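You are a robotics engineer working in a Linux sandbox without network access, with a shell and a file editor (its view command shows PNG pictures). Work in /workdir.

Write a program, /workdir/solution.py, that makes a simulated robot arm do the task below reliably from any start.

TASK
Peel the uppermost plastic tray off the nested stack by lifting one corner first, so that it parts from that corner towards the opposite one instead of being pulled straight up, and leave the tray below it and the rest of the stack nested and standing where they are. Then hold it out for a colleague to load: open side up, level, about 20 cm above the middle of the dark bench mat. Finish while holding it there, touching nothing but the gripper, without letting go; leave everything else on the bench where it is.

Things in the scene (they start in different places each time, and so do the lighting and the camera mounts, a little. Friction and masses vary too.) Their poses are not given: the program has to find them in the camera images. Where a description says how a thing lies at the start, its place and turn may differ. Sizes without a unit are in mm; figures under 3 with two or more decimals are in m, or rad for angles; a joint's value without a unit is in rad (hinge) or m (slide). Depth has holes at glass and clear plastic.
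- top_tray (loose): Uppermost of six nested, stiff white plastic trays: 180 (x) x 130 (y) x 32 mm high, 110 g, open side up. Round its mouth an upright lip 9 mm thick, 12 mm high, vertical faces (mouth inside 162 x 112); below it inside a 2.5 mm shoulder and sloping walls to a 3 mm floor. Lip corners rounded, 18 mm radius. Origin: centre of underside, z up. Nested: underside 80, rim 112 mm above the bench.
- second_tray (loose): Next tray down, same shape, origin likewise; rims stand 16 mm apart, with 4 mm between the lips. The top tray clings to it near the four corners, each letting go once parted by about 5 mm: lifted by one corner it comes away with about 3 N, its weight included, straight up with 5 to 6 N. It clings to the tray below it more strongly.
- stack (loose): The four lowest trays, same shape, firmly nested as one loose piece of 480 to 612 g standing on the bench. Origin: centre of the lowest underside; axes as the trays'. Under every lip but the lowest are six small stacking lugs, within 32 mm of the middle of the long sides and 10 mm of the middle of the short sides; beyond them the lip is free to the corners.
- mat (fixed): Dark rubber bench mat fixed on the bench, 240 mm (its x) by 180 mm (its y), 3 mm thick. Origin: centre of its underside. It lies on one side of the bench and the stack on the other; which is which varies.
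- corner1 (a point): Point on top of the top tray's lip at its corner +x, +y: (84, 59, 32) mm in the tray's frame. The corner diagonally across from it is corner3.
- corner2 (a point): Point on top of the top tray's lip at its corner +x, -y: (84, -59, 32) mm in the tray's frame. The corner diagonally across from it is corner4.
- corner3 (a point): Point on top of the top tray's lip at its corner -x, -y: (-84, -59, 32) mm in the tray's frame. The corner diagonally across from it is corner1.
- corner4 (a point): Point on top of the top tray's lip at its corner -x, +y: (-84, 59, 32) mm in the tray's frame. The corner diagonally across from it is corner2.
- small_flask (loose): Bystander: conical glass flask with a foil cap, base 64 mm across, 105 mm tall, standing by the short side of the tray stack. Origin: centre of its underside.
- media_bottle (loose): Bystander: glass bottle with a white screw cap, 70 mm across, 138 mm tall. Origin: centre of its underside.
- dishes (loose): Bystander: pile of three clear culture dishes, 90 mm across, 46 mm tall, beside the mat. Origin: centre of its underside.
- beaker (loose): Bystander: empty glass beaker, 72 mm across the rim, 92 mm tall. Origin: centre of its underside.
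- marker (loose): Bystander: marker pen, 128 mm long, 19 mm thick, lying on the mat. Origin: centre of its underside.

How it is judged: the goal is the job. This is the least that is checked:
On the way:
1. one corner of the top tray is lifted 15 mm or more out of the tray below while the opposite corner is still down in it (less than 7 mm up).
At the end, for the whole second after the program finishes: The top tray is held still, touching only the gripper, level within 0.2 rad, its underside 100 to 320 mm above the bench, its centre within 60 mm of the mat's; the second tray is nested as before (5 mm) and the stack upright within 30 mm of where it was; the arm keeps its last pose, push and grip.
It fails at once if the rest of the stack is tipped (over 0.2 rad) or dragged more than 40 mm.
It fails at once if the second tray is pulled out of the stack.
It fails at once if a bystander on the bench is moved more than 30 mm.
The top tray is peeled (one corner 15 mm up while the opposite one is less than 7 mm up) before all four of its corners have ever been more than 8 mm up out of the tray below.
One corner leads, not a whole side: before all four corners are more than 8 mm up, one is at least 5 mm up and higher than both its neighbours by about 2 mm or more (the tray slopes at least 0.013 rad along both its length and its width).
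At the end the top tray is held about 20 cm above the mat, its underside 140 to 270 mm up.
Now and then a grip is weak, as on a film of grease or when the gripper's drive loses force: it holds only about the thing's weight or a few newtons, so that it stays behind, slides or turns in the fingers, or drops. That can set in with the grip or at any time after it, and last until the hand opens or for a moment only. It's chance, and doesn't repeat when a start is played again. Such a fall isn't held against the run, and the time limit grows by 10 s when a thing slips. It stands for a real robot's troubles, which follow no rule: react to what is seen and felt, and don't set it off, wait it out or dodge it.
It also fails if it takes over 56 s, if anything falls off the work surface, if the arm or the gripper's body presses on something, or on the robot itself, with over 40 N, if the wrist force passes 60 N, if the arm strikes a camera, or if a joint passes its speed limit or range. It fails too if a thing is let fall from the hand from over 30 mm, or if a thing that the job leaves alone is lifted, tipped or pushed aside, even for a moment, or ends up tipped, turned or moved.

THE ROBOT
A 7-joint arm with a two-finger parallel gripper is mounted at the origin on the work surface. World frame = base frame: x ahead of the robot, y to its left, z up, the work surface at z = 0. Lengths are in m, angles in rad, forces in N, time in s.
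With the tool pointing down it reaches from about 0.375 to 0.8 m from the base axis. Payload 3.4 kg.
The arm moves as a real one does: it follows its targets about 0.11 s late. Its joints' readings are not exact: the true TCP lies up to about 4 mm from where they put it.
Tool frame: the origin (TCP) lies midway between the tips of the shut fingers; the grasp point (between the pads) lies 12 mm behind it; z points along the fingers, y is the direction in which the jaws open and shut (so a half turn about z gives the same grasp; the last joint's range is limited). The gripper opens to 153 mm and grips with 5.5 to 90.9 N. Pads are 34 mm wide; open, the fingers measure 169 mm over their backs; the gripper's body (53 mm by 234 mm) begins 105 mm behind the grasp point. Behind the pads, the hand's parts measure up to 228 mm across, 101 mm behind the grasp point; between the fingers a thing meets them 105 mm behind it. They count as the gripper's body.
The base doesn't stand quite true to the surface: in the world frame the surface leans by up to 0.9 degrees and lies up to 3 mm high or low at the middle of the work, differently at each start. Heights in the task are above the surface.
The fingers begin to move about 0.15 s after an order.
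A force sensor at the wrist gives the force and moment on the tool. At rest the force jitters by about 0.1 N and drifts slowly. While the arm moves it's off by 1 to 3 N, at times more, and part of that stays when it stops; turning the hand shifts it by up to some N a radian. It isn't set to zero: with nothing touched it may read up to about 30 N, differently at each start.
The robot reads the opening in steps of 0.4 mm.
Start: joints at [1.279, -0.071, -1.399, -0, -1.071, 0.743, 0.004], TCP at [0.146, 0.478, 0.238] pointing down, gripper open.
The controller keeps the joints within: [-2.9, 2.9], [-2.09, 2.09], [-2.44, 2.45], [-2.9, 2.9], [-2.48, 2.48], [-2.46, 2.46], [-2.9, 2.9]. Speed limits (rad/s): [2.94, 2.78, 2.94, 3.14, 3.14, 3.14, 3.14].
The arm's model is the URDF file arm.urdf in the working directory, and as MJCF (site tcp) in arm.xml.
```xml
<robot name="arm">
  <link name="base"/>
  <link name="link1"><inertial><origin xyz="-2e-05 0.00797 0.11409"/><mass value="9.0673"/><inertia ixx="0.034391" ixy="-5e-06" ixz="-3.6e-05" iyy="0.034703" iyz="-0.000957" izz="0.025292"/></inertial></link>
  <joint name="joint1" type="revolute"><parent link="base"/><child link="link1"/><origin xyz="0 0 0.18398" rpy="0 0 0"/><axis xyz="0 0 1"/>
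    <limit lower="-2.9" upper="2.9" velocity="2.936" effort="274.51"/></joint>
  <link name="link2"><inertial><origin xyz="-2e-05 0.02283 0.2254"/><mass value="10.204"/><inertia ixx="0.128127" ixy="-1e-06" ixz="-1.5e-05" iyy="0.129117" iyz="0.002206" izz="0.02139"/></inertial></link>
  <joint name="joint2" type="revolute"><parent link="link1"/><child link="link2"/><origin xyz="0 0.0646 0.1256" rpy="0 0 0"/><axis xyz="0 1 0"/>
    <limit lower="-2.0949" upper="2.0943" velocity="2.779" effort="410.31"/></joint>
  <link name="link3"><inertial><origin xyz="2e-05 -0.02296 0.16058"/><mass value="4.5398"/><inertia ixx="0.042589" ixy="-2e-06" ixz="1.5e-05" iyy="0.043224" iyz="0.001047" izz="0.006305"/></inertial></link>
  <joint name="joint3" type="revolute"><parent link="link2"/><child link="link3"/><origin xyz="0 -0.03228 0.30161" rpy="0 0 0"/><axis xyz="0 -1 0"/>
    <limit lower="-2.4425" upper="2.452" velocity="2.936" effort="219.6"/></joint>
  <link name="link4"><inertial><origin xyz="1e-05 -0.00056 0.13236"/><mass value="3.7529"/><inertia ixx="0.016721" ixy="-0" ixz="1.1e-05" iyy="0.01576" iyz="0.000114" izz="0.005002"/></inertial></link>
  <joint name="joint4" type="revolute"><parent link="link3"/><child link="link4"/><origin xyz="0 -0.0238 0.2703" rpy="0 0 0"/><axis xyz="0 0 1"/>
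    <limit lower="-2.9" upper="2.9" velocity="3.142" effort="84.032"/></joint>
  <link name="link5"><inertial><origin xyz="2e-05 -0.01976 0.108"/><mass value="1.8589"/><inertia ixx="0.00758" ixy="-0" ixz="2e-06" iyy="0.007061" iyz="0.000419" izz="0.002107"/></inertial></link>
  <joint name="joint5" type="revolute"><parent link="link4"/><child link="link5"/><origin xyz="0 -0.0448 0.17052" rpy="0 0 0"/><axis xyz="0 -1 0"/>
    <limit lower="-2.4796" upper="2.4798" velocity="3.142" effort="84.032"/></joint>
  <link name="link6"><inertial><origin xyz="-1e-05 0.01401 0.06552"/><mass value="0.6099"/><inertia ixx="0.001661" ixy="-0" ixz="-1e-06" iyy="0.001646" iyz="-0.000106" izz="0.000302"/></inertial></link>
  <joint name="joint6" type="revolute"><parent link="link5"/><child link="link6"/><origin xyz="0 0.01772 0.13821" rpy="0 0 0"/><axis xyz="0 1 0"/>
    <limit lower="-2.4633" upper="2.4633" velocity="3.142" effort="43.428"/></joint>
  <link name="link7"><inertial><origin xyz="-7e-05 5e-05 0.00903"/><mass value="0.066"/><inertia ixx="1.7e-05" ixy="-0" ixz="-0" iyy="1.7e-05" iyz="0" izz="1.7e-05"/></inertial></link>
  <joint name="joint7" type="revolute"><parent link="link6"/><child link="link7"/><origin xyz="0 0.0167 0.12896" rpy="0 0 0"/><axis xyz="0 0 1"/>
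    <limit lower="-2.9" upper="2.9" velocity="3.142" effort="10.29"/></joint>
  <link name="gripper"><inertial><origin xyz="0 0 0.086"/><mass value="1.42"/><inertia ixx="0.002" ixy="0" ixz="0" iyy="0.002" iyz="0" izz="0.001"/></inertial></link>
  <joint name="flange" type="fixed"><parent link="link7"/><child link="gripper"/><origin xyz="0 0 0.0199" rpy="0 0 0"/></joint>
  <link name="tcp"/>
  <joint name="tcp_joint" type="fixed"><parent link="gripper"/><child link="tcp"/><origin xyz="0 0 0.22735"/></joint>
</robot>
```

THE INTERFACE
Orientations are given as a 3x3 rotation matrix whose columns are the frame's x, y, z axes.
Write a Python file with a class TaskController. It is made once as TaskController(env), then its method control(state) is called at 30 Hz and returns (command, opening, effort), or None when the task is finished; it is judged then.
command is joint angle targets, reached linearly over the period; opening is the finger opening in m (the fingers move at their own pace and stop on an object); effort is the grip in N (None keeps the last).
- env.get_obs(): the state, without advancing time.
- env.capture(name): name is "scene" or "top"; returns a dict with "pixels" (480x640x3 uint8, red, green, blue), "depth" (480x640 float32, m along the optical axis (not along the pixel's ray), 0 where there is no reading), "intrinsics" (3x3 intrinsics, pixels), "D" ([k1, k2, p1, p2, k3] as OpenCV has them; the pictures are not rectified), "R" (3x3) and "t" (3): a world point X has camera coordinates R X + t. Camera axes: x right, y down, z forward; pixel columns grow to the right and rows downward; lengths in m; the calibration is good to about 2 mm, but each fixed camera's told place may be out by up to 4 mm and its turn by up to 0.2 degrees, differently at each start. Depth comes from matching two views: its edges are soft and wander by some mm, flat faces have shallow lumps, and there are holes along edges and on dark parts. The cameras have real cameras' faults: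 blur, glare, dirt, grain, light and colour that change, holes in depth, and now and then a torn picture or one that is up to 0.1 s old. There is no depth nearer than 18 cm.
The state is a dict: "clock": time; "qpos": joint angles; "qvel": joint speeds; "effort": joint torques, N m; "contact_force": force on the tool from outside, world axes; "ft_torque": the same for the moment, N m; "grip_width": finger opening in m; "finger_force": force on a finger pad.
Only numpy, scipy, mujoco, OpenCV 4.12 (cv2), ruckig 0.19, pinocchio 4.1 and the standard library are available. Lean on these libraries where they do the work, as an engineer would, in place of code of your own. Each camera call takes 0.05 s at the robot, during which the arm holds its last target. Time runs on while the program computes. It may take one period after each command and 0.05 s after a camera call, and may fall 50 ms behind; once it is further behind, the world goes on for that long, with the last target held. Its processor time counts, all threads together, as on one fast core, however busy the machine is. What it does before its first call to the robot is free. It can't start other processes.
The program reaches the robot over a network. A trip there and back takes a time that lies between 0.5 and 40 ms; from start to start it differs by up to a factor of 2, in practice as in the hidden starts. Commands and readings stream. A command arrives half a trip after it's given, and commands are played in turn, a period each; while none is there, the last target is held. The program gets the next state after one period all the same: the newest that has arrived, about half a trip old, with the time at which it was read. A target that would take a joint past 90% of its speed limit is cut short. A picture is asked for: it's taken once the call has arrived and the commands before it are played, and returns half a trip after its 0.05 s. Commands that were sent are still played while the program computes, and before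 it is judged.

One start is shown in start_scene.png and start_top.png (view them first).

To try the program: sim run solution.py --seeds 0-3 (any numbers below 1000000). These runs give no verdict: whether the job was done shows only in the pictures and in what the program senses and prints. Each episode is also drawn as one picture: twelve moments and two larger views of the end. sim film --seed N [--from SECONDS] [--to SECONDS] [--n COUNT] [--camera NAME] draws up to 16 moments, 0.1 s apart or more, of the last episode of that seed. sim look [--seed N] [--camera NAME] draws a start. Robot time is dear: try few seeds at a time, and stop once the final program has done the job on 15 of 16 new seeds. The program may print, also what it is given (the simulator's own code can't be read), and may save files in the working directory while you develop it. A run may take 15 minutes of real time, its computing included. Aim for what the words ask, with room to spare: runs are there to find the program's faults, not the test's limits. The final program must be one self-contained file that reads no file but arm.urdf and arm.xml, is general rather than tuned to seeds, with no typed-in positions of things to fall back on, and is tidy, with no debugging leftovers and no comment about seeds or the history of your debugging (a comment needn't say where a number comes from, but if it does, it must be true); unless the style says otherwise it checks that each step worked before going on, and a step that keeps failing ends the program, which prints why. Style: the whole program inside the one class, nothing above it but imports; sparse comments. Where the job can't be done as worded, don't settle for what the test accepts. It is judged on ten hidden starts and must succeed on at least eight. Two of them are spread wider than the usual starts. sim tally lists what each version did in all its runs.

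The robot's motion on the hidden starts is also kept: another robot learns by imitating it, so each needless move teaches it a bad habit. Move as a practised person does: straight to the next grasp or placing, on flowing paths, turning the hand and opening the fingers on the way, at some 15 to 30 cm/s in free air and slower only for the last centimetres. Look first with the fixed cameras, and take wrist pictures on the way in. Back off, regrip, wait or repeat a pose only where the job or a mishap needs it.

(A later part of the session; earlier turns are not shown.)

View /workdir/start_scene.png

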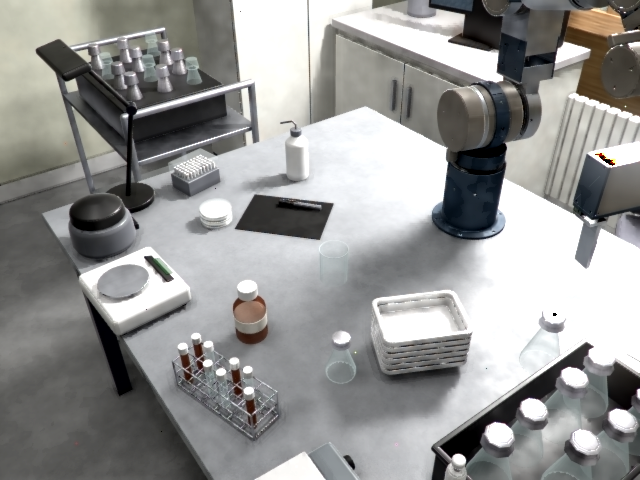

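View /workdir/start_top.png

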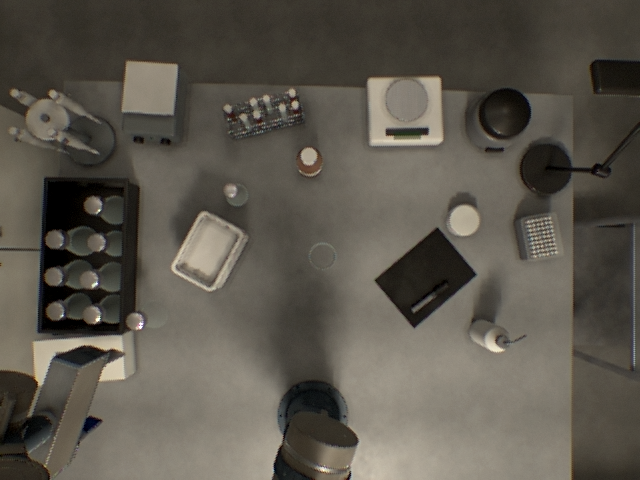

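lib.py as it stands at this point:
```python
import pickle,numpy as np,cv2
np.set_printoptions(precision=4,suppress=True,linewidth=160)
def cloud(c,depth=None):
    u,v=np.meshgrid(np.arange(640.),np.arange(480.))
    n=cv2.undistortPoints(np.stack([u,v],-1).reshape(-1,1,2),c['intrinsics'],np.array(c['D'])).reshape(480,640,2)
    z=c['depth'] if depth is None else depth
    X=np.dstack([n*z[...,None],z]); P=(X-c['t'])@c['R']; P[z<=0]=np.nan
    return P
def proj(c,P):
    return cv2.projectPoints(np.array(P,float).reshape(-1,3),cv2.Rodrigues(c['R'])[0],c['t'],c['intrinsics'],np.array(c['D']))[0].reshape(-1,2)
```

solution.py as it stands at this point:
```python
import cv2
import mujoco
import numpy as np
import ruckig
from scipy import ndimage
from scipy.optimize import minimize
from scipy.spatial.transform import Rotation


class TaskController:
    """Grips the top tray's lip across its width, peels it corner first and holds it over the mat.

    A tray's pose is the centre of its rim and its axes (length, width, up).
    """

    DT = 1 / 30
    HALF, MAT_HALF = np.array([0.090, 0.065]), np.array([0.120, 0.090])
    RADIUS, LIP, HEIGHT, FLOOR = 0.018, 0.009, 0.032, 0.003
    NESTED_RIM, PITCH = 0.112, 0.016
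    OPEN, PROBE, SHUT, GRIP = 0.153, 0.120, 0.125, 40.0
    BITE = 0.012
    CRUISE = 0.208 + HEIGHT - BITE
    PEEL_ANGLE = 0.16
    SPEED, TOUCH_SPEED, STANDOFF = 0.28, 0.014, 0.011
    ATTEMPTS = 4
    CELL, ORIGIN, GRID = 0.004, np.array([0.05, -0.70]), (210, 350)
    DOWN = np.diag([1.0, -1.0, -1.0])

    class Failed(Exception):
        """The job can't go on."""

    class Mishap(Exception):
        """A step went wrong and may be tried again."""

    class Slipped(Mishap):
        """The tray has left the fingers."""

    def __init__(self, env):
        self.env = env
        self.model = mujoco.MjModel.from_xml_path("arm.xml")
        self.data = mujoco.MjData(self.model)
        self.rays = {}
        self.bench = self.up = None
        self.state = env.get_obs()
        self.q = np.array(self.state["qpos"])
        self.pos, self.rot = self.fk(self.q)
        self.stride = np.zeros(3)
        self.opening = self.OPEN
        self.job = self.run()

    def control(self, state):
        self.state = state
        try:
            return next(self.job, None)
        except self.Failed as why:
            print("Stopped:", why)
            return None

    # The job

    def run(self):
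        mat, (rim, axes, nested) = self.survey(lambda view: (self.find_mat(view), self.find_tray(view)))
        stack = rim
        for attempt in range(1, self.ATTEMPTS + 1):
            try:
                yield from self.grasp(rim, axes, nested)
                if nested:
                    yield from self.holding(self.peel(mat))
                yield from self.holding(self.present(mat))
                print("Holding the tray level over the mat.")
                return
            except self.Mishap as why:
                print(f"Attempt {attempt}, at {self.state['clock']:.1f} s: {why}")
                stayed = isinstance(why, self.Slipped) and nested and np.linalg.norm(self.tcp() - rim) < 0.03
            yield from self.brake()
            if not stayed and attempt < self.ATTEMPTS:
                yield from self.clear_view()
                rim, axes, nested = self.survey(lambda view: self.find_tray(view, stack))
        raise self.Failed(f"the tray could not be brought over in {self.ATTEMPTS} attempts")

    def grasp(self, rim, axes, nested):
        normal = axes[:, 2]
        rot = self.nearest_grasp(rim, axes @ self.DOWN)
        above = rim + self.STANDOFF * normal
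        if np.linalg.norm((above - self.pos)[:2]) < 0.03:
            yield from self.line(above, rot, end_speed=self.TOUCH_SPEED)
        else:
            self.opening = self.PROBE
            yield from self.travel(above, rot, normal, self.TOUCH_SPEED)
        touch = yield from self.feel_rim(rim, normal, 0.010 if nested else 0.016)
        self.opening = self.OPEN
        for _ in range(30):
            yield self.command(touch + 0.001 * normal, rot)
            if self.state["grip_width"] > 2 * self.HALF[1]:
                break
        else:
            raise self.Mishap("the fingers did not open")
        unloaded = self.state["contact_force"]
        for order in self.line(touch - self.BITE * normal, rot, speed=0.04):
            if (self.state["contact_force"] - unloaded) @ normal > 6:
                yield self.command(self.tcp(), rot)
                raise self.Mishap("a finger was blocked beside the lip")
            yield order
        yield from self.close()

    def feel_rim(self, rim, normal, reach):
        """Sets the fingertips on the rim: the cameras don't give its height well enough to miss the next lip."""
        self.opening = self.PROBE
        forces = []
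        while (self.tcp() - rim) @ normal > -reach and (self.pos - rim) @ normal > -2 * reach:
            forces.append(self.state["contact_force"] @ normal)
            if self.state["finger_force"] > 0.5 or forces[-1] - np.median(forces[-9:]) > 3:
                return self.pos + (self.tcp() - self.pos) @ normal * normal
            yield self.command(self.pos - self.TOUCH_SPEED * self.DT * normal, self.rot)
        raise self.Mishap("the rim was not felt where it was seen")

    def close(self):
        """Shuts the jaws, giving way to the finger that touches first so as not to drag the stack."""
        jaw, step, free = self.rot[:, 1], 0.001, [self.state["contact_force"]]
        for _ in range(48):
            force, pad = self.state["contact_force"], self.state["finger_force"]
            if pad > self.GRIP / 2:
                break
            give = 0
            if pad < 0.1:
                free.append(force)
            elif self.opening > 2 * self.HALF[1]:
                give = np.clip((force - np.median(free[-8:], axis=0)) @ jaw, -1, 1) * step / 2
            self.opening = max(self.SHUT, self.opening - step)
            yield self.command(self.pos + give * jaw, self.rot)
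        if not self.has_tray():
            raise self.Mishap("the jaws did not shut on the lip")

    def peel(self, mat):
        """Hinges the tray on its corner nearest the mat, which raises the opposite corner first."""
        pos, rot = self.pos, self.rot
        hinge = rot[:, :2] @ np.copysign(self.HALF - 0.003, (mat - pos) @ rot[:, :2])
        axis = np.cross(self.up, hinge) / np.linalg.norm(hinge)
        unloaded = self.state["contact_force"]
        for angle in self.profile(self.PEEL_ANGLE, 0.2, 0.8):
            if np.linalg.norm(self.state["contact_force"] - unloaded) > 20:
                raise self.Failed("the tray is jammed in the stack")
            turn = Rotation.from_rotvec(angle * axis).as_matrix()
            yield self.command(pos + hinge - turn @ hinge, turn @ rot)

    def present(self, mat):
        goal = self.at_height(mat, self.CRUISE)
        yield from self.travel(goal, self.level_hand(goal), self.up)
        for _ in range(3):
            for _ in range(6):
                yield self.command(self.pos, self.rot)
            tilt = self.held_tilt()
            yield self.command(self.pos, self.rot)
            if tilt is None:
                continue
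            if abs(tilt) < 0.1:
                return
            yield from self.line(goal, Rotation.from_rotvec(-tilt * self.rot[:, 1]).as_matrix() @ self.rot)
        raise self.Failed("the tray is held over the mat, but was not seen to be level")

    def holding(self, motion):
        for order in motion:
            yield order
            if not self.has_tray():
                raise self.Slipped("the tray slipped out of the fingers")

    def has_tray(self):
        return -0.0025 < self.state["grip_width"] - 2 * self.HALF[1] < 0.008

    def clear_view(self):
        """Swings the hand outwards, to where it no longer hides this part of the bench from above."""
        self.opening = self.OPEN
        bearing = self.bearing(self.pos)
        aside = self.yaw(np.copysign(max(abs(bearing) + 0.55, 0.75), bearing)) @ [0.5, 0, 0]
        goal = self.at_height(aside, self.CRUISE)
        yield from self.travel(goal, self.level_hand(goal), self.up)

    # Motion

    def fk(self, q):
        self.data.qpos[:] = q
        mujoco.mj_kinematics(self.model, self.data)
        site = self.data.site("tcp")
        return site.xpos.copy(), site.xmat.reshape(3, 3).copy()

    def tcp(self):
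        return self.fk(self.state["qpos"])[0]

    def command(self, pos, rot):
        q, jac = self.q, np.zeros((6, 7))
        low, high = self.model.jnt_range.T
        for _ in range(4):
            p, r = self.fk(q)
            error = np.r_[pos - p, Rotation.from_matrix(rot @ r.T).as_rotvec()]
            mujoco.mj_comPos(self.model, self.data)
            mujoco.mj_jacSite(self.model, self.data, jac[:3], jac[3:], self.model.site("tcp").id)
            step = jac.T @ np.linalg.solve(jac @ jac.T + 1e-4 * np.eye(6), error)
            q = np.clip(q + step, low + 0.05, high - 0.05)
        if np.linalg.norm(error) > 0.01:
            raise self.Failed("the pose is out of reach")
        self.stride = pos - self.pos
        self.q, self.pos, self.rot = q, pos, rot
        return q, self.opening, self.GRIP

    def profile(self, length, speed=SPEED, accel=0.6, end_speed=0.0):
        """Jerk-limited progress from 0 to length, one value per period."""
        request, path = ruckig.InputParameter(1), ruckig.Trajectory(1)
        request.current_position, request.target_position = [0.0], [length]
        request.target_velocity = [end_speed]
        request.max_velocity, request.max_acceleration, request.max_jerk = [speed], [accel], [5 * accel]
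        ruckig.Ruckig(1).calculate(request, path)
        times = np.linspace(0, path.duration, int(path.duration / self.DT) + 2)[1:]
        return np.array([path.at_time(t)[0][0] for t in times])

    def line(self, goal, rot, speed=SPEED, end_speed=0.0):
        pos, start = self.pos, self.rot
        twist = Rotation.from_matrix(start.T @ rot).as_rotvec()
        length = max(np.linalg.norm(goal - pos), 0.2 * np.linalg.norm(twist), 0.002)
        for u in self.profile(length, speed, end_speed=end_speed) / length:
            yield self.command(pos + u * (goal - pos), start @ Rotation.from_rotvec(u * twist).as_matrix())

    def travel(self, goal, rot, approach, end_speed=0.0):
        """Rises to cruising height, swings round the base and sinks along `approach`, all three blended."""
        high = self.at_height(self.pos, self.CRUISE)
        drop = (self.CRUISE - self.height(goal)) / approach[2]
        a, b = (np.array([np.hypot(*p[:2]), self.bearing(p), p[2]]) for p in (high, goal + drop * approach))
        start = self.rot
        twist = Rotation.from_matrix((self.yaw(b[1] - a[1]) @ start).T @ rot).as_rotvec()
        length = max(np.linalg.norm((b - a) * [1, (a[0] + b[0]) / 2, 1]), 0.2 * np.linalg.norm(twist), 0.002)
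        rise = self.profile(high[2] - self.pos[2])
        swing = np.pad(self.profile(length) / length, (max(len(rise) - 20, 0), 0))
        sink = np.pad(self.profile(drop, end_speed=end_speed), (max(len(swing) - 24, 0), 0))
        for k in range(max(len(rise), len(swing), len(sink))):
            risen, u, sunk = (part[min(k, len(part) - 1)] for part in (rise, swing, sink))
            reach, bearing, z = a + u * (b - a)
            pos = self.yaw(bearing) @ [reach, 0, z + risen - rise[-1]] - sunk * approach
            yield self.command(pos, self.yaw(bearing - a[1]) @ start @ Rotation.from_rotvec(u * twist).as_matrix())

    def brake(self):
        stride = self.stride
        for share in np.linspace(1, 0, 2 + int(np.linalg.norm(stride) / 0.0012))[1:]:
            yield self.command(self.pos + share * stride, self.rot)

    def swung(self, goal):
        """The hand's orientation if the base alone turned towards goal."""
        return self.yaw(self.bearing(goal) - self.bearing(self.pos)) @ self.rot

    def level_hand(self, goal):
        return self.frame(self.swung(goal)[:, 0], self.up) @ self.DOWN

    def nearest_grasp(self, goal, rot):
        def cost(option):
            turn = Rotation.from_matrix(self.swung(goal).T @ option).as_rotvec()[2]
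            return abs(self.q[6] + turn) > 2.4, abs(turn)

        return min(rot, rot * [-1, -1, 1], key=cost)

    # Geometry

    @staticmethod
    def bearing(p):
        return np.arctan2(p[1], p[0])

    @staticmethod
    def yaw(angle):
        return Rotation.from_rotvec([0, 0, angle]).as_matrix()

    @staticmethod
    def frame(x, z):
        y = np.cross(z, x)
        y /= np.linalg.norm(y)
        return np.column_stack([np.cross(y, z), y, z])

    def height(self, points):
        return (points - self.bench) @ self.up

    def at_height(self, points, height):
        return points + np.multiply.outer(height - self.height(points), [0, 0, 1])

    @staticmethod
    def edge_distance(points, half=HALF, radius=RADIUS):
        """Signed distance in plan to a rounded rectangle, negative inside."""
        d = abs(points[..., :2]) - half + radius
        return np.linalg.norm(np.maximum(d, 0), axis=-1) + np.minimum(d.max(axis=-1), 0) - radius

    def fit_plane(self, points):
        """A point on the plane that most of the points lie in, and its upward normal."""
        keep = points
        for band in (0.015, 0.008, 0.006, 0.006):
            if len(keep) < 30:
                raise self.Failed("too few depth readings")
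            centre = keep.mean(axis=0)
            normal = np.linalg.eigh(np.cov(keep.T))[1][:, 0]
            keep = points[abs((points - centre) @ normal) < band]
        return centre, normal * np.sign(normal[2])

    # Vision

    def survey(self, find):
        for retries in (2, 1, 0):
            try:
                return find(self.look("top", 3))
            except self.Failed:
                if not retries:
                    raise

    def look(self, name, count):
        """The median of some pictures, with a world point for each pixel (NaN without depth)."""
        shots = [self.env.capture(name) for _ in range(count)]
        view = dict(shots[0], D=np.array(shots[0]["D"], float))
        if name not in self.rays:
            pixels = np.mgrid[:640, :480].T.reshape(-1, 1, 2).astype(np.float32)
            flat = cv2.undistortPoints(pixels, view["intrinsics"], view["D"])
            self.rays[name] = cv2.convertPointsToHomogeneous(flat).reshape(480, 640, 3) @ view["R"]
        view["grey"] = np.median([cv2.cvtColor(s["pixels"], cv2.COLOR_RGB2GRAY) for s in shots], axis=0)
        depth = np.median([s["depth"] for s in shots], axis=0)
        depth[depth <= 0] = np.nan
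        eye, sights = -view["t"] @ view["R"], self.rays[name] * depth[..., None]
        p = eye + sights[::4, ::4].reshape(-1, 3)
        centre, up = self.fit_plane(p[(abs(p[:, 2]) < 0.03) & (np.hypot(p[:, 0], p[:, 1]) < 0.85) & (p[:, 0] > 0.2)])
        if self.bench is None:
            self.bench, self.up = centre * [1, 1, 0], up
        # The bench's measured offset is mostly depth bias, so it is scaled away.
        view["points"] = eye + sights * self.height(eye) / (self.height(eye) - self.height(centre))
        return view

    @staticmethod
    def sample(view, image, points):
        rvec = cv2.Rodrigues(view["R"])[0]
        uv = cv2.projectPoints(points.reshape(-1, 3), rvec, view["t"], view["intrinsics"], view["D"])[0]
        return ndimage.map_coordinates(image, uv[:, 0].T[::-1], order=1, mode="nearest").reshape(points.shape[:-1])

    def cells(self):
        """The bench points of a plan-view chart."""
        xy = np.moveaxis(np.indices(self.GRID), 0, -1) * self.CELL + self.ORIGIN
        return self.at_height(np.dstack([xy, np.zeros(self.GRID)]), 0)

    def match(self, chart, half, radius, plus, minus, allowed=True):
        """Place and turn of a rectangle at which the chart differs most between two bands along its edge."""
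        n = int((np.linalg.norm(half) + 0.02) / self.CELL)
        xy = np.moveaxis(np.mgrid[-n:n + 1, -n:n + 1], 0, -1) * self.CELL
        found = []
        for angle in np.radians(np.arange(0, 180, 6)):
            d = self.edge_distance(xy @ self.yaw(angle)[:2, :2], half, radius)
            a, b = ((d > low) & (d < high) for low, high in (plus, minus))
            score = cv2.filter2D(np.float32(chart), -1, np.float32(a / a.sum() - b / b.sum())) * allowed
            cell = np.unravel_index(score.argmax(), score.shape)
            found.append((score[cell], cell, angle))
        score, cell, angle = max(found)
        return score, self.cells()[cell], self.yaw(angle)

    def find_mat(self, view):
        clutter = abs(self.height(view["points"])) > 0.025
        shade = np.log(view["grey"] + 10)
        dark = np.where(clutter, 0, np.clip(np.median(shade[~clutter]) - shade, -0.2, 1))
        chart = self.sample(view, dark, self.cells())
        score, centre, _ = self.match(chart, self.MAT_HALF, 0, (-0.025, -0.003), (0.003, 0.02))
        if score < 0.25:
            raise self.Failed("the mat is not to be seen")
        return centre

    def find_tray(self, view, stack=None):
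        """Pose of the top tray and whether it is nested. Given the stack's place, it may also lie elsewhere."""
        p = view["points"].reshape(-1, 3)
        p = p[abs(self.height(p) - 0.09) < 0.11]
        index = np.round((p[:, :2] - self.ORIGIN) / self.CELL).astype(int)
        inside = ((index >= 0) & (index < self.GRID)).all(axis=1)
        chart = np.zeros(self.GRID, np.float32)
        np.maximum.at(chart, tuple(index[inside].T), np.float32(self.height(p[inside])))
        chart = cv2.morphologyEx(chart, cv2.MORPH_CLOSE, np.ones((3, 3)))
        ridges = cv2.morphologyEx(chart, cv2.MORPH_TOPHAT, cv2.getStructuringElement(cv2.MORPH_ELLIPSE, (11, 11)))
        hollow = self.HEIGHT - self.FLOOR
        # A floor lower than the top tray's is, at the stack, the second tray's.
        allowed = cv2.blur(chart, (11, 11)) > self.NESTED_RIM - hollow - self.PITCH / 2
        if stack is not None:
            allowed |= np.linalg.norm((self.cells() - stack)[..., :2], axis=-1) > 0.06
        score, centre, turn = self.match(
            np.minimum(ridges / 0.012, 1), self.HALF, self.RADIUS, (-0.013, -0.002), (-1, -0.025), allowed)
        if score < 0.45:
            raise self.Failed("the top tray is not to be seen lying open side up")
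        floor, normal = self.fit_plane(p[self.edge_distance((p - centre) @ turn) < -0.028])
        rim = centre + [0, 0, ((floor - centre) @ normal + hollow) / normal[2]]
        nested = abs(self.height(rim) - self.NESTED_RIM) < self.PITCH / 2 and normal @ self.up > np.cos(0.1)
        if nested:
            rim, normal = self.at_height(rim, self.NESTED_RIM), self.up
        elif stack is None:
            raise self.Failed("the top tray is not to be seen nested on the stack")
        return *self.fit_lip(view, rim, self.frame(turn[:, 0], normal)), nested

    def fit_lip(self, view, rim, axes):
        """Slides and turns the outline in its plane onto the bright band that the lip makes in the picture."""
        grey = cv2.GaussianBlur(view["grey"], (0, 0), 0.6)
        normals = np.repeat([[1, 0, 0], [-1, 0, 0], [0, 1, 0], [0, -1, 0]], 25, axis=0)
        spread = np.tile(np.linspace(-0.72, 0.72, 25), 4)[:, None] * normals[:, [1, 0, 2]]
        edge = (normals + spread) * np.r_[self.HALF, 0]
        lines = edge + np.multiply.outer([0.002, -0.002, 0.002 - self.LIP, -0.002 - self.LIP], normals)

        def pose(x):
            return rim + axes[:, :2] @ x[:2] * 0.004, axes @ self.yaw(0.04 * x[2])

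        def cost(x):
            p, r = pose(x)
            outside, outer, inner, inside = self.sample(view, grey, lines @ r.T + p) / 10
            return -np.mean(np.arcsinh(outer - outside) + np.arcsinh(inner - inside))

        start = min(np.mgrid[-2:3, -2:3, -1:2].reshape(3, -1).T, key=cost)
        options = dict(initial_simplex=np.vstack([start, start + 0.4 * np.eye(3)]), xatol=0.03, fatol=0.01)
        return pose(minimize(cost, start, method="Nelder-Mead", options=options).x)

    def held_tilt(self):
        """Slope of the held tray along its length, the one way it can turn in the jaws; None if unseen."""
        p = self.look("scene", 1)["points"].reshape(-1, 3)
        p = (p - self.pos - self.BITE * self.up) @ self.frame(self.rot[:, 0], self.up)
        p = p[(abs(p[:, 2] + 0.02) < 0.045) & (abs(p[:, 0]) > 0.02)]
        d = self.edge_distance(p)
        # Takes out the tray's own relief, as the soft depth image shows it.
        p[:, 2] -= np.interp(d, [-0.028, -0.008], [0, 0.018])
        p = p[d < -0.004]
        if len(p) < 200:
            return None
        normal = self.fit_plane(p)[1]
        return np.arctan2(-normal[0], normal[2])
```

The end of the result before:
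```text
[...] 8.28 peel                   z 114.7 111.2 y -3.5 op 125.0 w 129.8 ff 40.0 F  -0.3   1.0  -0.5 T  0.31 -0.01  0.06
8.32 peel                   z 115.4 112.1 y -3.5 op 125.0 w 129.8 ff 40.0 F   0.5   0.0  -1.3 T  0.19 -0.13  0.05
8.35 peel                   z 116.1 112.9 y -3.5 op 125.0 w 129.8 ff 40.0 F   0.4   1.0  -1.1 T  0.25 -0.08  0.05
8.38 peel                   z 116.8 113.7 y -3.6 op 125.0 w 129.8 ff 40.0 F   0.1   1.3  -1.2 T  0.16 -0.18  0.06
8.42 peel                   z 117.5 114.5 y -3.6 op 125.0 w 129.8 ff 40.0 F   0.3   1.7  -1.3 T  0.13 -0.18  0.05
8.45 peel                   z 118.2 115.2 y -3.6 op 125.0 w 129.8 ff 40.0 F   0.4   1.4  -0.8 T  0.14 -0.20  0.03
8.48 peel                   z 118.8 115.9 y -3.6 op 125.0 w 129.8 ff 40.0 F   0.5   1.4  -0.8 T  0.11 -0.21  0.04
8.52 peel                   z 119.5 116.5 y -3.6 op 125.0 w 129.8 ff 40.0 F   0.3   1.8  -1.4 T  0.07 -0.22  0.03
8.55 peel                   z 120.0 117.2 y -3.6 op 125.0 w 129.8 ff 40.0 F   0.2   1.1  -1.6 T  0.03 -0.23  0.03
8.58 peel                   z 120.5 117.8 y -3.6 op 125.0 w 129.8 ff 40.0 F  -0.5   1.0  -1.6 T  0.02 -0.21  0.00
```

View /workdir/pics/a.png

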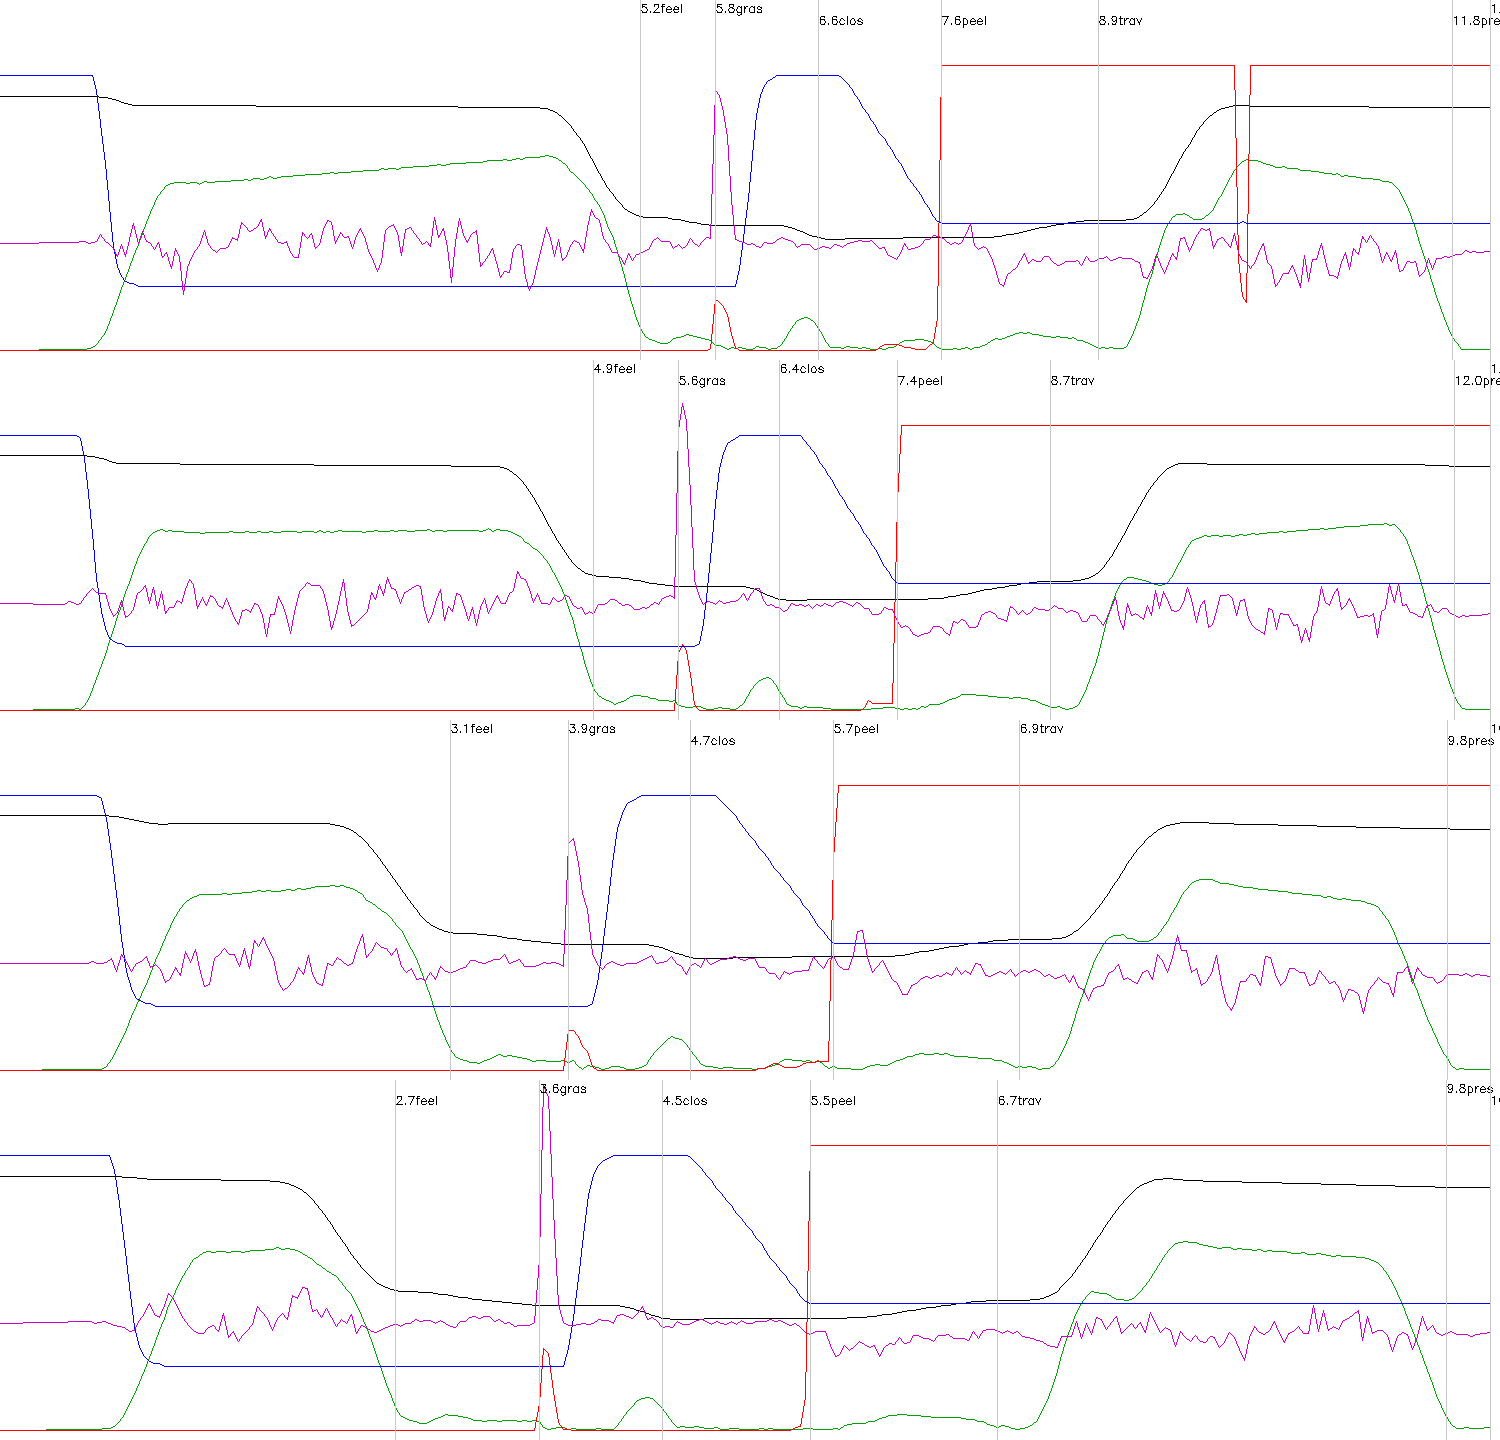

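```bash
cd /workdir; cat > off.py <<'E'
from lib import *
import sys
for r in sys.argv[1:]:
    log,sh=pickle.load(open('data/r%s.pkl'%r,'rb')); L=[l for l in log if 'close' in l['phase']]
    i=[k for k,l in enumerate(L) if l['finger_force']>.1][0]; j=L[i]['rot'][:,1]
    s=np.sign((L[i+1]['contact_force']-L[i-1]['contact_force'])@j)
    print(r,L[i]['pos'][:2],'tray is at',(s*(L[i]['grip_width']-.1298)/2+(L[i]['tcp']-L[0]['pos'])@j)*j[:2]*1e3,'jaw',j[:2], 'q7',L[i]['qpos'][6])
# nozzle height of the wash bottle
d=pickle.load(open('data/s3.pkl','rb'));A=[];b=[]
for n,uv in(('top',(502,327)),('scene',(300,111))):
    c=d[n][0];x=cv2.undistortPoints(np.float64([[uv]]),c['intrinsics'],np.array(c['D']))[0,0];v=np.r_[x,1]@c['R'];v/=np.linalg.norm(v);M=np.eye(3)-np.outer(v,v);A.append(M);b.append(M@(-c['t']@c['R']))
print(np.linalg.lstsq(np.vstack(A),np.hstack(b),rcond=None)[:2])
E
python off.py 88213294 88212578 88358217 88356384 88361099 88357077 88369940 88369567
```

```text
88213294 [ 0.4663 -0.3419] tray is at [ 2.4241 -0.6819] jaw [ 0.9626 -0.2708] q7 1.208979068240807
88212578 [0.5983 0.1413] tray is at [1.4293 1.0355] jaw [0.8098 0.5867] q7 1.1737772032443712
88358217 [ 0.5419 -0.3083] tray is at [ 0.6647 -1.0675] jaw [-0.5286  0.8489] q7 -1.0816288724680747
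88356384 [0.455  0.2502] tray is at [4.5247 1.2066] jaw [-0.9661 -0.2576] q7 -1.320484823369448
88361099 [ 0.5098 -0.3333] tray is at [6.7409 1.8187] jaw [0.9654 0.2605] q7 0.7371345003399477
88357077 [0.4342 0.3265] tray is at [-0.3164  0.9589] jaw [-0.3134  0.9495] q7 0.3186383721495732
88369940 [ 0.4018 -0.3105] tray is at [2.1859 3.2794] jaw [0.5546 0.8321] q7 -0.06149904089574392
88369567 [0.5129 0.2366] tray is at [6.6752 2.9937] jaw [-0.9124 -0.4092] q7 -1.5632431755616274
(array([ 0.2846, -0.4474,  0.1824]), array([0.]))
```

```bash
cd /workdir; cat > ed.py <<'E'
s=open('solution.py').read()
def between(a,b,new):
    global s
    i=s.index(a); j=s.index(b,i); s=s[:i]+new+s[j:]
def rep(a,b):
    global s
    assert s.count(a)==1,a; s=s.replace(a,b)
rep('''    OPEN, PROBE, SHUT, GRIP = 0.153, 0.120, 0.125, 40.0
''','''    OPEN, PROBE, SHUT = 0.153, 0.120, 0.125
    GRIP, HARD_GRIP = 40.0, 80.0
''')
rep('''    def __init__''','''    class Slack(Mishap):
        """The grip has lost its force before the tray was lifted clear."""

    def __init__''')
rep('''        self.opening = self.OPEN
        self.job''','''        self.opening, self.effort = self.OPEN, self.GRIP
        self.seat = None
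        self.job''')
rep('return q, self.opening, self.GRIP','return q, self.opening, self.effort')
between('    def run(','    def feel_rim','''    def run(self):
        mat, (rim, axes, nested) = self.survey(lambda view: (self.find_mat(view), self.find_tray(view)))
        stack, mishap = rim, None
        for attempt in range(1, self.ATTEMPTS + 1):
            try:
                if isinstance(mishap, self.Slack):
                    yield from self.line(*self.seat, speed=0.05)
                    yield from self.open(self.pos, 2 * self.HALF[1] + 0.008)
                else:
                    yield from self.straddle(rim, axes, nested)
                yield from self.close()
                if nested:
                    yield from self.holding(self.peel(mat))
                yield from self.holding(self.present(mat))
                print("Holding the tray level over the mat.")
                return
            except self.Mishap as why:
                mishap = why
            print(f"Attempt {attempt}, at {self.state['clock']:.1f} s: {mishap}")
            in_place = isinstance(mishap, self.Slack) or (isinstance(mishap, self.Slipped) and nested and self.near_seat())
            yield from self.brake()
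            if not in_place and attempt < self.ATTEMPTS:
                yield from self.clear_view()
                rim, axes, nested = self.survey(lambda view: self.find_tray(view, stack))
        raise self.Failed(f"{self.ATTEMPTS} attempts failed, the last because {mishap}")

    def straddle(self, rim, axes, nested):
        """Brings the open fingers down beside the middle of the lip's long sides."""
        normal = axes[:, 2]
        rot = self.nearest_grasp(rim, axes @ self.DOWN)
        above = rim + self.STANDOFF * normal
        if np.linalg.norm((above - self.pos)[:2]) < 0.03:
            yield from self.line(above, rot)
        else:
            self.opening = self.PROBE
            yield from self.travel(above, rot, normal, self.TOUCH_SPEED)
        touch = yield from self.feel_rim(rim, normal, 0.010 if nested else 0.016)
        yield from self.open(touch + 0.001 * normal, self.OPEN)
        for _ in range(3):
            side = yield from self.sink(touch - self.BITE * normal)
            if not side:
                return
            yield from self.line(touch + 0.002 * normal, rot)
            touch = touch + 0.007 * side * rot[:, 1]
            yield from self.line(touch + 0.002 * normal, rot)
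        raise self.Mishap("a finger was blocked beside the lip")

''')
between('    def close(','    def peel','''    def sink(self, goal):
        """Lowers the fingers. Returns 0, or the side along the jaw axis of a finger that met something."""
        free = self.state
        for order in self.line(goal, self.rot, speed=0.022):
            yield order
            force, moment = ((self.state[key] - free[key]) @ self.rot for key in ("contact_force", "ft_torque"))
            if force[2] < -4:
                yield self.command(self.tcp(), self.rot)
                return np.copysign(1, -moment[0] - self.model.site("tcp").pos[2] * force[1])
        return 0

    def open(self, pos, width):
        self.opening = width
        for _ in range(30):
            yield self.command(pos, self.rot)
            if self.state["grip_width"] > 2 * self.HALF[1] + 0.002:
                return
        raise self.Failed("the fingers do not open")

    def close(self):
        """Shuts the jaws, giving way to the finger that touches first so as not to drag the stack."""
        jaw, step, free = self.rot[:, 1], 0.001, [self.state["contact_force"]]
        self.effort = self.GRIP
        for _ in range(int((self.opening - self.SHUT) / step) + 8):
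            force, pad = self.state["contact_force"], self.state["finger_force"]
            if self.is_firm():
                break
            give = 0
            if pad < 0.1:
                free.append(force)
            elif self.opening > 2 * self.HALF[1]:
                give = np.clip((force - np.median(free[-8:], axis=0)) @ jaw, -1, 1) * step / 2
            self.opening = max(self.SHUT, self.opening - step)
            yield self.command(self.pos + give * jaw, self.rot)
        self.seat = self.pos, self.rot
        if not self.has_tray():
            raise self.Mishap("the jaws did not shut on the lip")
        if not self.is_firm():
            raise self.Slack("the grip is weak")

''')
between('    def holding(','    def has_tray','''    def holding(self, motion):
        """Plays a motion while watching the grip."""
        for order in motion:
            yield order
            if not self.has_tray():
                raise self.Slipped("the tray slipped out of the fingers")
            if not self.is_firm():
                if self.near_seat() and self.state["grip_width"] > 2 * self.HALF[1] - 0.0004:
                    raise self.Slack("the grip went weak")
                self.effort = self.HARD_GRIP

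    def near_seat(self):
        return np.linalg.norm(self.tcp() - self.seat[0]) < 0.035

    def is_firm(self):
        return self.state["finger_force"] > self.GRIP / 2

''')
open('solution.py','w').write(s)
E
python ed.py
```

```bash
cd /workdir; head -7 ed.py > edlib.py; cat edlib.py - > ed.py <<'E'
rep('''                    yield from self.line(*self.seat, speed=0.05)
                    yield from self.open(self.pos, 2 * self.HALF[1] + 0.008)
''','''                    yield from self.reseat()
''')
rep("self.holding(self.peel(mat))","self.holding(self.peel(mat), can_regrip=True)")
rep('''            in_place = isinstance(mishap, self.Slack) or (isinstance(mishap, self.Slipped) and nested and self.near_seat())
            yield from self.brake()
            if not in_place and attempt < self.ATTEMPTS:
''','''            stayed = isinstance(mishap, self.Slipped) and nested and np.linalg.norm(self.tcp() - self.seat[0]) < 0.035
            yield from self.brake()
            if stayed:
                rim = self.seat[0] + self.BITE * self.up
            elif not isinstance(mishap, self.Slack) and attempt < self.ATTEMPTS:
''')
rep("self.sink(touch - self.BITE * normal)","self.sink(touch - self.BITE * normal, rot)")
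rep("def sink(self, goal):","def sink(self, goal, rot):")
rep("self.line(goal, self.rot, speed=0.022)","self.line(goal, rot, speed=0.022)")
rep("force[2] < -4","force[2] < -5")
rep('''    def peel(''','''    def reseat(self):
        """Lets the tray back down and eases the fingers off it, ready for a new grip."""
        yield from self.sink(*self.seat)
        yield from self.open(self.pos, 2 * self.HALF[1] + 0.012)
        if np.linalg.norm(self.pos - self.seat[0]) > 0.001 and (yield from self.sink(*self.seat)):
            raise self.Mishap("a finger was blocked beside the lip")

    def peel(''')
between('    def holding(','    def is_firm','''    def holding(self, motion, can_regrip=False):
        """Plays a motion while watching the grip, and squeezes harder if it weakens."""
        weak = 0
        for order in motion:
            yield order
            if not self.has_tray():
                raise self.Slipped("the tray slipped out of the fingers")
            weak = 0 if self.is_firm() else weak + 1
            if weak:
                self.effort = self.HARD_GRIP
            if weak > 6 and can_regrip:
                raise self.Slack("the grip went weak")

''')
open('solution.py','w').write(s)
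E
python ed.py && cat solution.py wrap.txt > dev.py && sim run dev.py --seeds 8-17 | grep -v drawn | tee out; python off.py $(grep -oP '^    \K\d{6,}' out); sim tally | tail -2
```

```text
seed 8: ran (12.07 s, 0.3 s of it while the program computed)
  peaks (forces smoothed over 0.04 s; joint_speed as a share of its limit): {'wrist_N': 10.94, 'joint_speed': 0.18}
  printed:
    Holding the tray level over the mat.
    88722339 match 0.71 [0.542 0.16 ]; match 0.87 [ 0.546 -0.116]; touch 1.1; off 4.6 gave 1.4; tilt -0.032 minff 40.0
seed 9: ran (12.25 s, 0.31 s of it while the program computed)
  peaks (forces smoothed over 0.04 s; joint_speed as a share of its limit): {'wrist_N': 19.03, 'joint_speed': 0.18}
  printed:
    Holding the tray level over the mat.
    88722561 match 0.75 [ 0.41  -0.376]; match 0.84 [0.498 0.236]; touch 0.6; off 2.0 gave 0.0; tilt -0.05 minff 19.5
seed 10: ran (13.14 s, 0.32 s of it while the program computed)
  peaks (forces smoothed over 0.04 s; joint_speed as a share of its limit): {'wrist_N': 12.62, 'joint_speed': 0.17}
  printed:
    Holding the tray level over the mat.
    88723787 match 0.76 [0.434 0.216]; match 0.86 [ 0.574 -0.224]; touch 3.5; off 0.5 gave 0.0; tilt -0.008 minff 40.0
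seed 11: ran (13.69 s, 0.3 s of it while the program computed)
  peaks (forces smoothed over 0.04 s; joint_speed as a share of its limit): {'wrist_N': 10.04, 'joint_speed': 0.17}
  printed:
    Holding the tray level over the mat.
    88722533 match 0.59 [0.358 0.304]; match 0.88 [ 0.574 -0.204]; touch -0.9; off 9.9 gave 5.6; tilt -0.018 minff 40.0
seed 12: ran (11.78 s, 0.29 s of it while the program computed)
  peaks (forces smoothed over 0.04 s; joint_speed as a share of its limit): {'wrist_N': 19.07, 'joint_speed': 0.23}
  printed:
    Holding the tray level over the mat.
    88733107 match 1.05 [ 0.47 -0.24]; match 0.89 [0.506 0.336]; touch 1.2; off 0.3 gave 0.0; tilt 0.019 minff 29.8
seed 13: ran (11.07 s, 0.29 s of it while the program computed)
  peaks (forces smoothed over 0.04 s; joint_speed as a share of its limit): {'wrist_N': 20.16, 'joint_speed': 0.19}
  printed:
    Holding the tray level over the mat.
    88733658 match 0.94 [ 0.494 -0.116]; match 0.89 [0.498 0.212]; touch 1.1; off 0.5 gave 0.0; tilt -0.0 minff 40.0
seed 14: ran (11.63 s, 0.29 s of it while the program computed)
  peaks (forces smoothed over 0.04 s; joint_speed as a share of its limit): {'wrist_N': 11.02, 'joint_speed': 0.23}
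  printed:
    Holding the tray level over the mat.
    88733366 match 0.91 [ 0.47  -0.204]; match 0.84 [0.546 0.22 ]; touch 1.2; off 7.5 gave 3.9; tilt -0.046 minff 40.0
seed 15: ran (13.37 s, 0.33 s of it while the program computed)
  peaks (forces smoothed over 0.04 s; joint_speed as a share of its limit): {'wrist_N': 15.81, 'joint_speed': 0.18}
  printed:
    Holding the tray level over the mat.
    88735593 match 0.93 [0.438 0.248]; match 0.87 [ 0.562 -0.2  ]; touch -1.3; off 1.1 gave 0.0; tilt -0.048 minff 39.9
seed 16: ran (11.91 s, 0.29 s of it while the program computed)
  peaks (forces smoothed over 0.04 s; joint_speed as a share of its limit): {'wrist_N': 9.21, 'joint_speed': 0.24}
  printed:
    Holding the tray level over the mat.
    88743117 match 1.00 [ 0.414 -0.284]; match 0.88 [0.594 0.22 ]; touch 4.9; off 5.6 gave 2.0; tilt -0.025 minff 40.0
seed 17: ran (14.54 s, 0.29 s of it while the program computed)
  peaks (forces smoothed over 0.04 s; joint_speed as a share of its limit): {'wrist_N': 9.69, 'joint_speed': 0.18}
  printed:
    Holding the tray level over the mat.
    88744806 match 0.65 [0.45 0.32]; match 0.91 [ 0.47 -0.36]; touch 3.0; off 9.9 gave 5.5; tilt 0.013 minff 40.0
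10 run
88722339 [ 0.5431 -0.1165] tray is at [4.3    1.4772] jaw [0.9457 0.3249] q7 1.0330706920365509
88722561 [0.4973 0.2381] tray is at [-2.1506  0.6055] jaw [-0.9625  0.271 ] q7 -0.8456490682389375
88723787 [ 0.572  -0.2234] tray is at [ 0.1025 -0.5843] jaw [-0.1727  0.9849] q7 -0.5458028865003353
88722533 [ 0.5687 -0.2019] tray is at [ 9.7675 -0.0699] jaw [ 1.     -0.0072] q7 1.243177309504924
version 4, dev.py: 10 runs, on seeds 8-17; peak wrist force 20 N, highest fall 0 mm, largest shift of a thing to be left alone 5 mm
The program as it stands hasn't run.
Traceback (most recent call last):
  File "/workdir/off.py", line 6, in <module>
    s=np.sign((L[i+1]['contact_force']-L[i-1]['contact_force'])@j)
               ~^^^^^
IndexError: list index out of range
```

```bash
cd /workdir; cat > off.py <<'E'
from lib import *
import sys,glob
from solution import TaskController as T
from scipy.optimize import minimize
class E:
    def __init__(s,st,q): s.st=st;s.q=list(q)
    def get_obs(s): return s.st
    def capture(s,n): return s.q.pop(0)
rows=[]
for f in sorted(glob.glob('data/r*.pkl')):
    log,sh=pickle.load(open(f,'rb')); k0=[k for k,l in enumerate(log) if 'close' in l['phase']][0]; L=log[k0:]
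    i=[k for k,l in enumerate(L) if l['finger_force']>.1][0]; j=L[i]['rot'][:,1]; j=j*np.sign(j[0])
    s=np.sign((L[i+1]['contact_force']-L[i-1]['contact_force'])@j)
    c=T(E(log[0],[x[2] for x in sh])); rim,ax,_=c.find_tray(c.look('top',3))
    e=(s*(L[i]['grip_width']-.1298)/2+(L[i]['tcp']-rim)@j)*1e3; p=rim[:2]; dz=(L[0]['pos']-rim)[2]*1e3+12
    r=p/np.linalg.norm(p); print(f,p,'jaw',j[:2],'e %.1f dz %.1f'%(e,dz),c.up[:2],np.sign(j@L[i]['rot'][:,1]))
    rows.append([e,j[0],j[1],j[:2]@r,r[0]*j[1]-r[1]*j[0],j@L[i]['rot'][:,1],c.up[:2]@j[:2]*100,dz])
R=np.array(rows); print('rms',R[:,0].std(),np.sqrt(np.mean(R[:,0]**2)),'dz',R[:,-1].mean(),R[:,-1].std())
for k in([1],[1,2],[3],[3,4],[1,5],[1,6],[1,3]):
    x=np.linalg.lstsq(R[:,k],R[:,0],rcond=None)[0]; print(k,x,np.sqrt(np.mean((R[:,k]@x-R[:,0])**2)))
E
python off.py
```

```text
data/r88212578.pkl [0.5983 0.1411] jaw [0.8098 0.5867] e 2.0 dz 1.6 [ 0.0136 -0.0033] 1.0
data/r88213294.pkl [ 0.4662 -0.342 ] jaw [ 0.9626 -0.2708] e 2.6 dz 5.4 [ 0.0014 -0.0104] 1.0
data/r88356384.pkl [0.4546 0.2501] jaw [0.9661 0.2576] e 4.7 dz -1.3 [-0.0142 -0.0028] -1.0
data/r88357077.pkl [0.4342 0.3264] jaw [ 0.3134 -0.9495] e -1.0 dz -0.8 [ 0.0015 -0.0133] -1.0
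data/r88358217.pkl [ 0.5418 -0.3085] jaw [ 0.5286 -0.8489] e 1.3 dz 0.2 [-0.0058 -0.0116] -1.0
data/r88361099.pkl [ 0.5096 -0.3334] jaw [0.9654 0.2605] e 7.0 dz 4.6 [0.0106 0.0023] 1.0
data/r88369567.pkl [0.5125 0.2363] jaw [0.9124 0.4092] e 7.3 dz 1.5 [-0.0085 -0.0115] -1.0
data/r88369940.pkl [ 0.4017 -0.311 ] jaw [0.5546 0.8321] e 3.9 dz 3.1 [ 0.0101 -0.0004] 1.0
data/r88722339.pkl [ 0.5428 -0.1166] jaw [0.9457 0.3249] e 4.5 dz 1.1 [0.0049 0.0007] 1.0
data/r88722533.pkl [ 0.5686 -0.2019] jaw [ 1.     -0.0072] e 9.8 dz -0.9 [-0.0013  0.0047] 1.0
data/r88722561.pkl [0.4975 0.2382] jaw [ 0.9625 -0.271 ] e -2.2 dz 0.6 [0.0101 0.0059] -1.0
data/r88723787.pkl [ 0.5721 -0.2235] jaw [ 0.1727 -0.9849] e 0.6 dz 3.5 [ 0.0121 -0.0084] -1.0
data/r88733107.pkl [0.5044 0.3355] jaw [0.4396 0.8982] e -0.3 dz 1.2 [-0.0112  0.0049] 1.0
data/r88733366.pkl [0.5447 0.218 ] jaw [0.9961 0.088 ] e 7.5 dz 1.2 [-0.0065  0.0059] -1.0
data/r88733658.pkl [0.4958 0.2142] jaw [0.01   0.9999] e -0.6 dz 1.1 [ 0.0068 -0.004 ] 1.0
data/r88735593.pkl [ 0.56   -0.1982] jaw [0.7569 0.6535] e 1.0 dz -1.3 [ 0.0009 -0.0141] 1.0
data/r88743117.pkl [0.5918 0.2231] jaw [0.9639 0.2662] e 5.5 dz 4.9 [0.0026 0.0081] -1.0
data/r88744806.pkl [ 0.4702 -0.3596] jaw [ 0.6557 -0.7549] e 9.9 dz 3.0 [-0.0014 -0.0148] -1.0
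rms 3.632446424630331 5.057781511663791 dz 1.5899165708810246 2.0326931381014997
[1] [5.1648] 3.062365017714982
[1, 2] [ 5.2002 -0.2727] 3.0577192694742474
[3] [4.8775] 3.226806599168982
[3, 4] [4.778  0.9235] 3.179561409558941
[1, 5] [ 5.1643 -0.1989] 3.0558988549150294
[1, 6] [ 5.2465 -0.4814] 3.036054113953408
[1, 3] [3.7401 1.5053] 3.0275735796916634
```

```bash
cd /workdir; cat edlib.py - > ed.py <<'E'
rep('''    DOWN = np''','''    # Mean offset, measured in trial grasps, from where the top camera sees the tray to where the fingers meet it.
    HAND_EYE = np.array([0.005, 0.0, 0.0])
    DOWN = np''')
rep('''        return *self.fit_lip(view, rim, self.frame(turn[:, 0], normal)), nested
''','''        rim, axes = self.fit_lip(view, rim, self.frame(turn[:, 0], normal))
        return rim + self.HAND_EYE, axes, nested
''')
open('solution.py','w').write(s)
E
python ed.py; cat > fault.txt <<'E'

Logged=TaskController
class TaskController(Logged):
    t0=None; first=True
    def find_tray(s,*a):
        r,ax,n=super().find_tray(*a); s.msg.append('tray %s n %s %s'%(r,ax[:,2],n))
        if MODE=='off' and s.first: r=r+.0145*ax[:,1]
        s.first=False
        return r,ax,n
    def control(s,st):
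        r=super().control(st)
        if r is None: return r
        ph=s.log[-1]['phase']
        if s.t0 is None and ph.startswith('pe'): s.t0=st['clock']
        if s.t0 and 0<st['clock']-s.t0-AT<.4:
            if MODE=='drop' and st['clock']-s.t0-AT<.2: return r[0],.134,r[2]
            if MODE=='slack': return r[0],r[1],5.5
        return r
E
cat > f.sh <<'E'
(cat solution.py wrap.txt; echo "MODE='$1';AT=$2"; cat fault.txt) > fault.py; sim run fault.py --seeds $3
E
bash f.sh off 0 13; bash f.sh slack 0.3 12; bash f.sh drop 0.9 5; bash f.sh drop 1.7 3;  bash f.sh drop 3.4 7
```

```text
seed 13: ran (17.36 s, 0.48 s of it while the program computed)
  peaks (forces smoothed over 0.04 s; joint_speed as a share of its limit): {'wrist_N': 19.71, 'joint_speed': 0.18}
  printed:
    Attempt 1, at 4.7 s: the rim was not felt where it was seen
    Holding the tray level over the mat.
    88785605 match 0.94 [ 0.494 -0.116]; match 0.89 [0.498 0.212]; tray [0.501 0.214 0.113] n [ 0.007 -0.004  1.   ] True; match 0.92 [0.498 0.2  ]; tray [0.5   0.201 0.113] n [ 0.007 -0.004  1.   ] True; touch 1.1; off 0.1 gave 0.0; tilt -0.056 minff 10.2
seed 13 drawn, picture: /workdir/pics/film_27_13.png
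1 run
seed 12: ran (14.03 s, 0.31 s of it while the program computed)
  peaks (forces smoothed over 0.04 s; joint_speed as a share of its limit): {'wrist_N': 18.78, 'joint_speed': 0.23}
  printed:
    Attempt 1, at 6.2 s: the grip went weak
    Holding the tray level over the mat.
    88796720 match 1.05 [ 0.47 -0.24]; match 0.89 [0.506 0.336]; tray [0.509 0.336 0.11 ] n [-0.011  0.005  1.   ] True; touch 1.2; off 0.9 gave 0.0; off 0.3 gave 0.0; tilt -0.014 minff 5.5
seed 12 drawn, picture: /workdir/pics/film_28_12.png
1 run
seed 5: ran (16.22 s, 0.33 s of it while the program computed)
  peaks (forces smoothed over 0.04 s; joint_speed as a share of its limit): {'wrist_N': 17.21, 'joint_speed': 0.2}
  printed:
    Attempt 1, at 7.0 s: the tray slipped out of the fingers
    Holding the tray level over the mat.
    88810669 match 0.89 [ 0.446 -0.188]; match 0.86 [0.438 0.328]; tray [0.439 0.326 0.117] n [ 0.002 -0.013  1.   ] True; touch -0.8; off 2.4 gave 0.0; touch 6.1; off 2.0 gave 0.0; tilt 0.011 minff 0.0
seed 5 drawn, picture: /workdir/pics/film_29_5.png
1 run
seed 3: ran (20.26 s, 0.47 s of it while the program computed)
  peaks (forces smoothed over 0.04 s; joint_speed as a share of its limit): {'wrist_N': 14.52, 'joint_speed': 0.29}
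  printed:
    Attempt 1, at 8.0 s: the tray slipped out of the fingers
    Holding the tray level over the mat.
    88828070 match 0.95 [ 0.394 -0.196]; match 0.83 [0.458 0.252]; tray [0.46  0.25  0.113] n [-0.014 -0.003  1.   ] True; touch -1.3; off 0.1 gave 0.0; match 0.87 [0.458 0.252]; tray [0.46  0.252 0.113] n [-0.014 -0.003  1.   ] True; touch 4.9; off 0.5 gave 0.0; tilt 0.046 minff 0.0
seed 3 drawn, picture: /workdir/pics/film_30_3.png
1 run
seed 7: ran (21.93 s, 0.43 s of it while the program computed)
  peaks (forces smoothed over 0.04 s; joint_speed as a share of its limit): {'wrist_N': 15.63, 'joint_speed': 0.3}
  printed:
    Attempt 1, at 6.2 s: the grip went weak
    Attempt 2, at 9.7 s: the tray slipped out of the fingers
    Holding the tray level over the mat.
    88847548 match 1.06 [ 0.41  -0.232]; match 0.87 [0.514 0.24 ]; tray [0.518 0.236 0.116] n [-0.009 -0.011  1.   ] True; touch 1.6; off 2.8 gave 0.0; off -65.0 gave 0.0; match 0.87 [0.51 0.24]; tray [0.515 0.237 0.116] n [-0.009 -0.011  1.   ] True; touch 7.7; off 3.4 gave 0.1; tilt -0.047 minff 0.0
seed 7 drawn, picture: /workdir/pics/film_31_7.png
1 run
```

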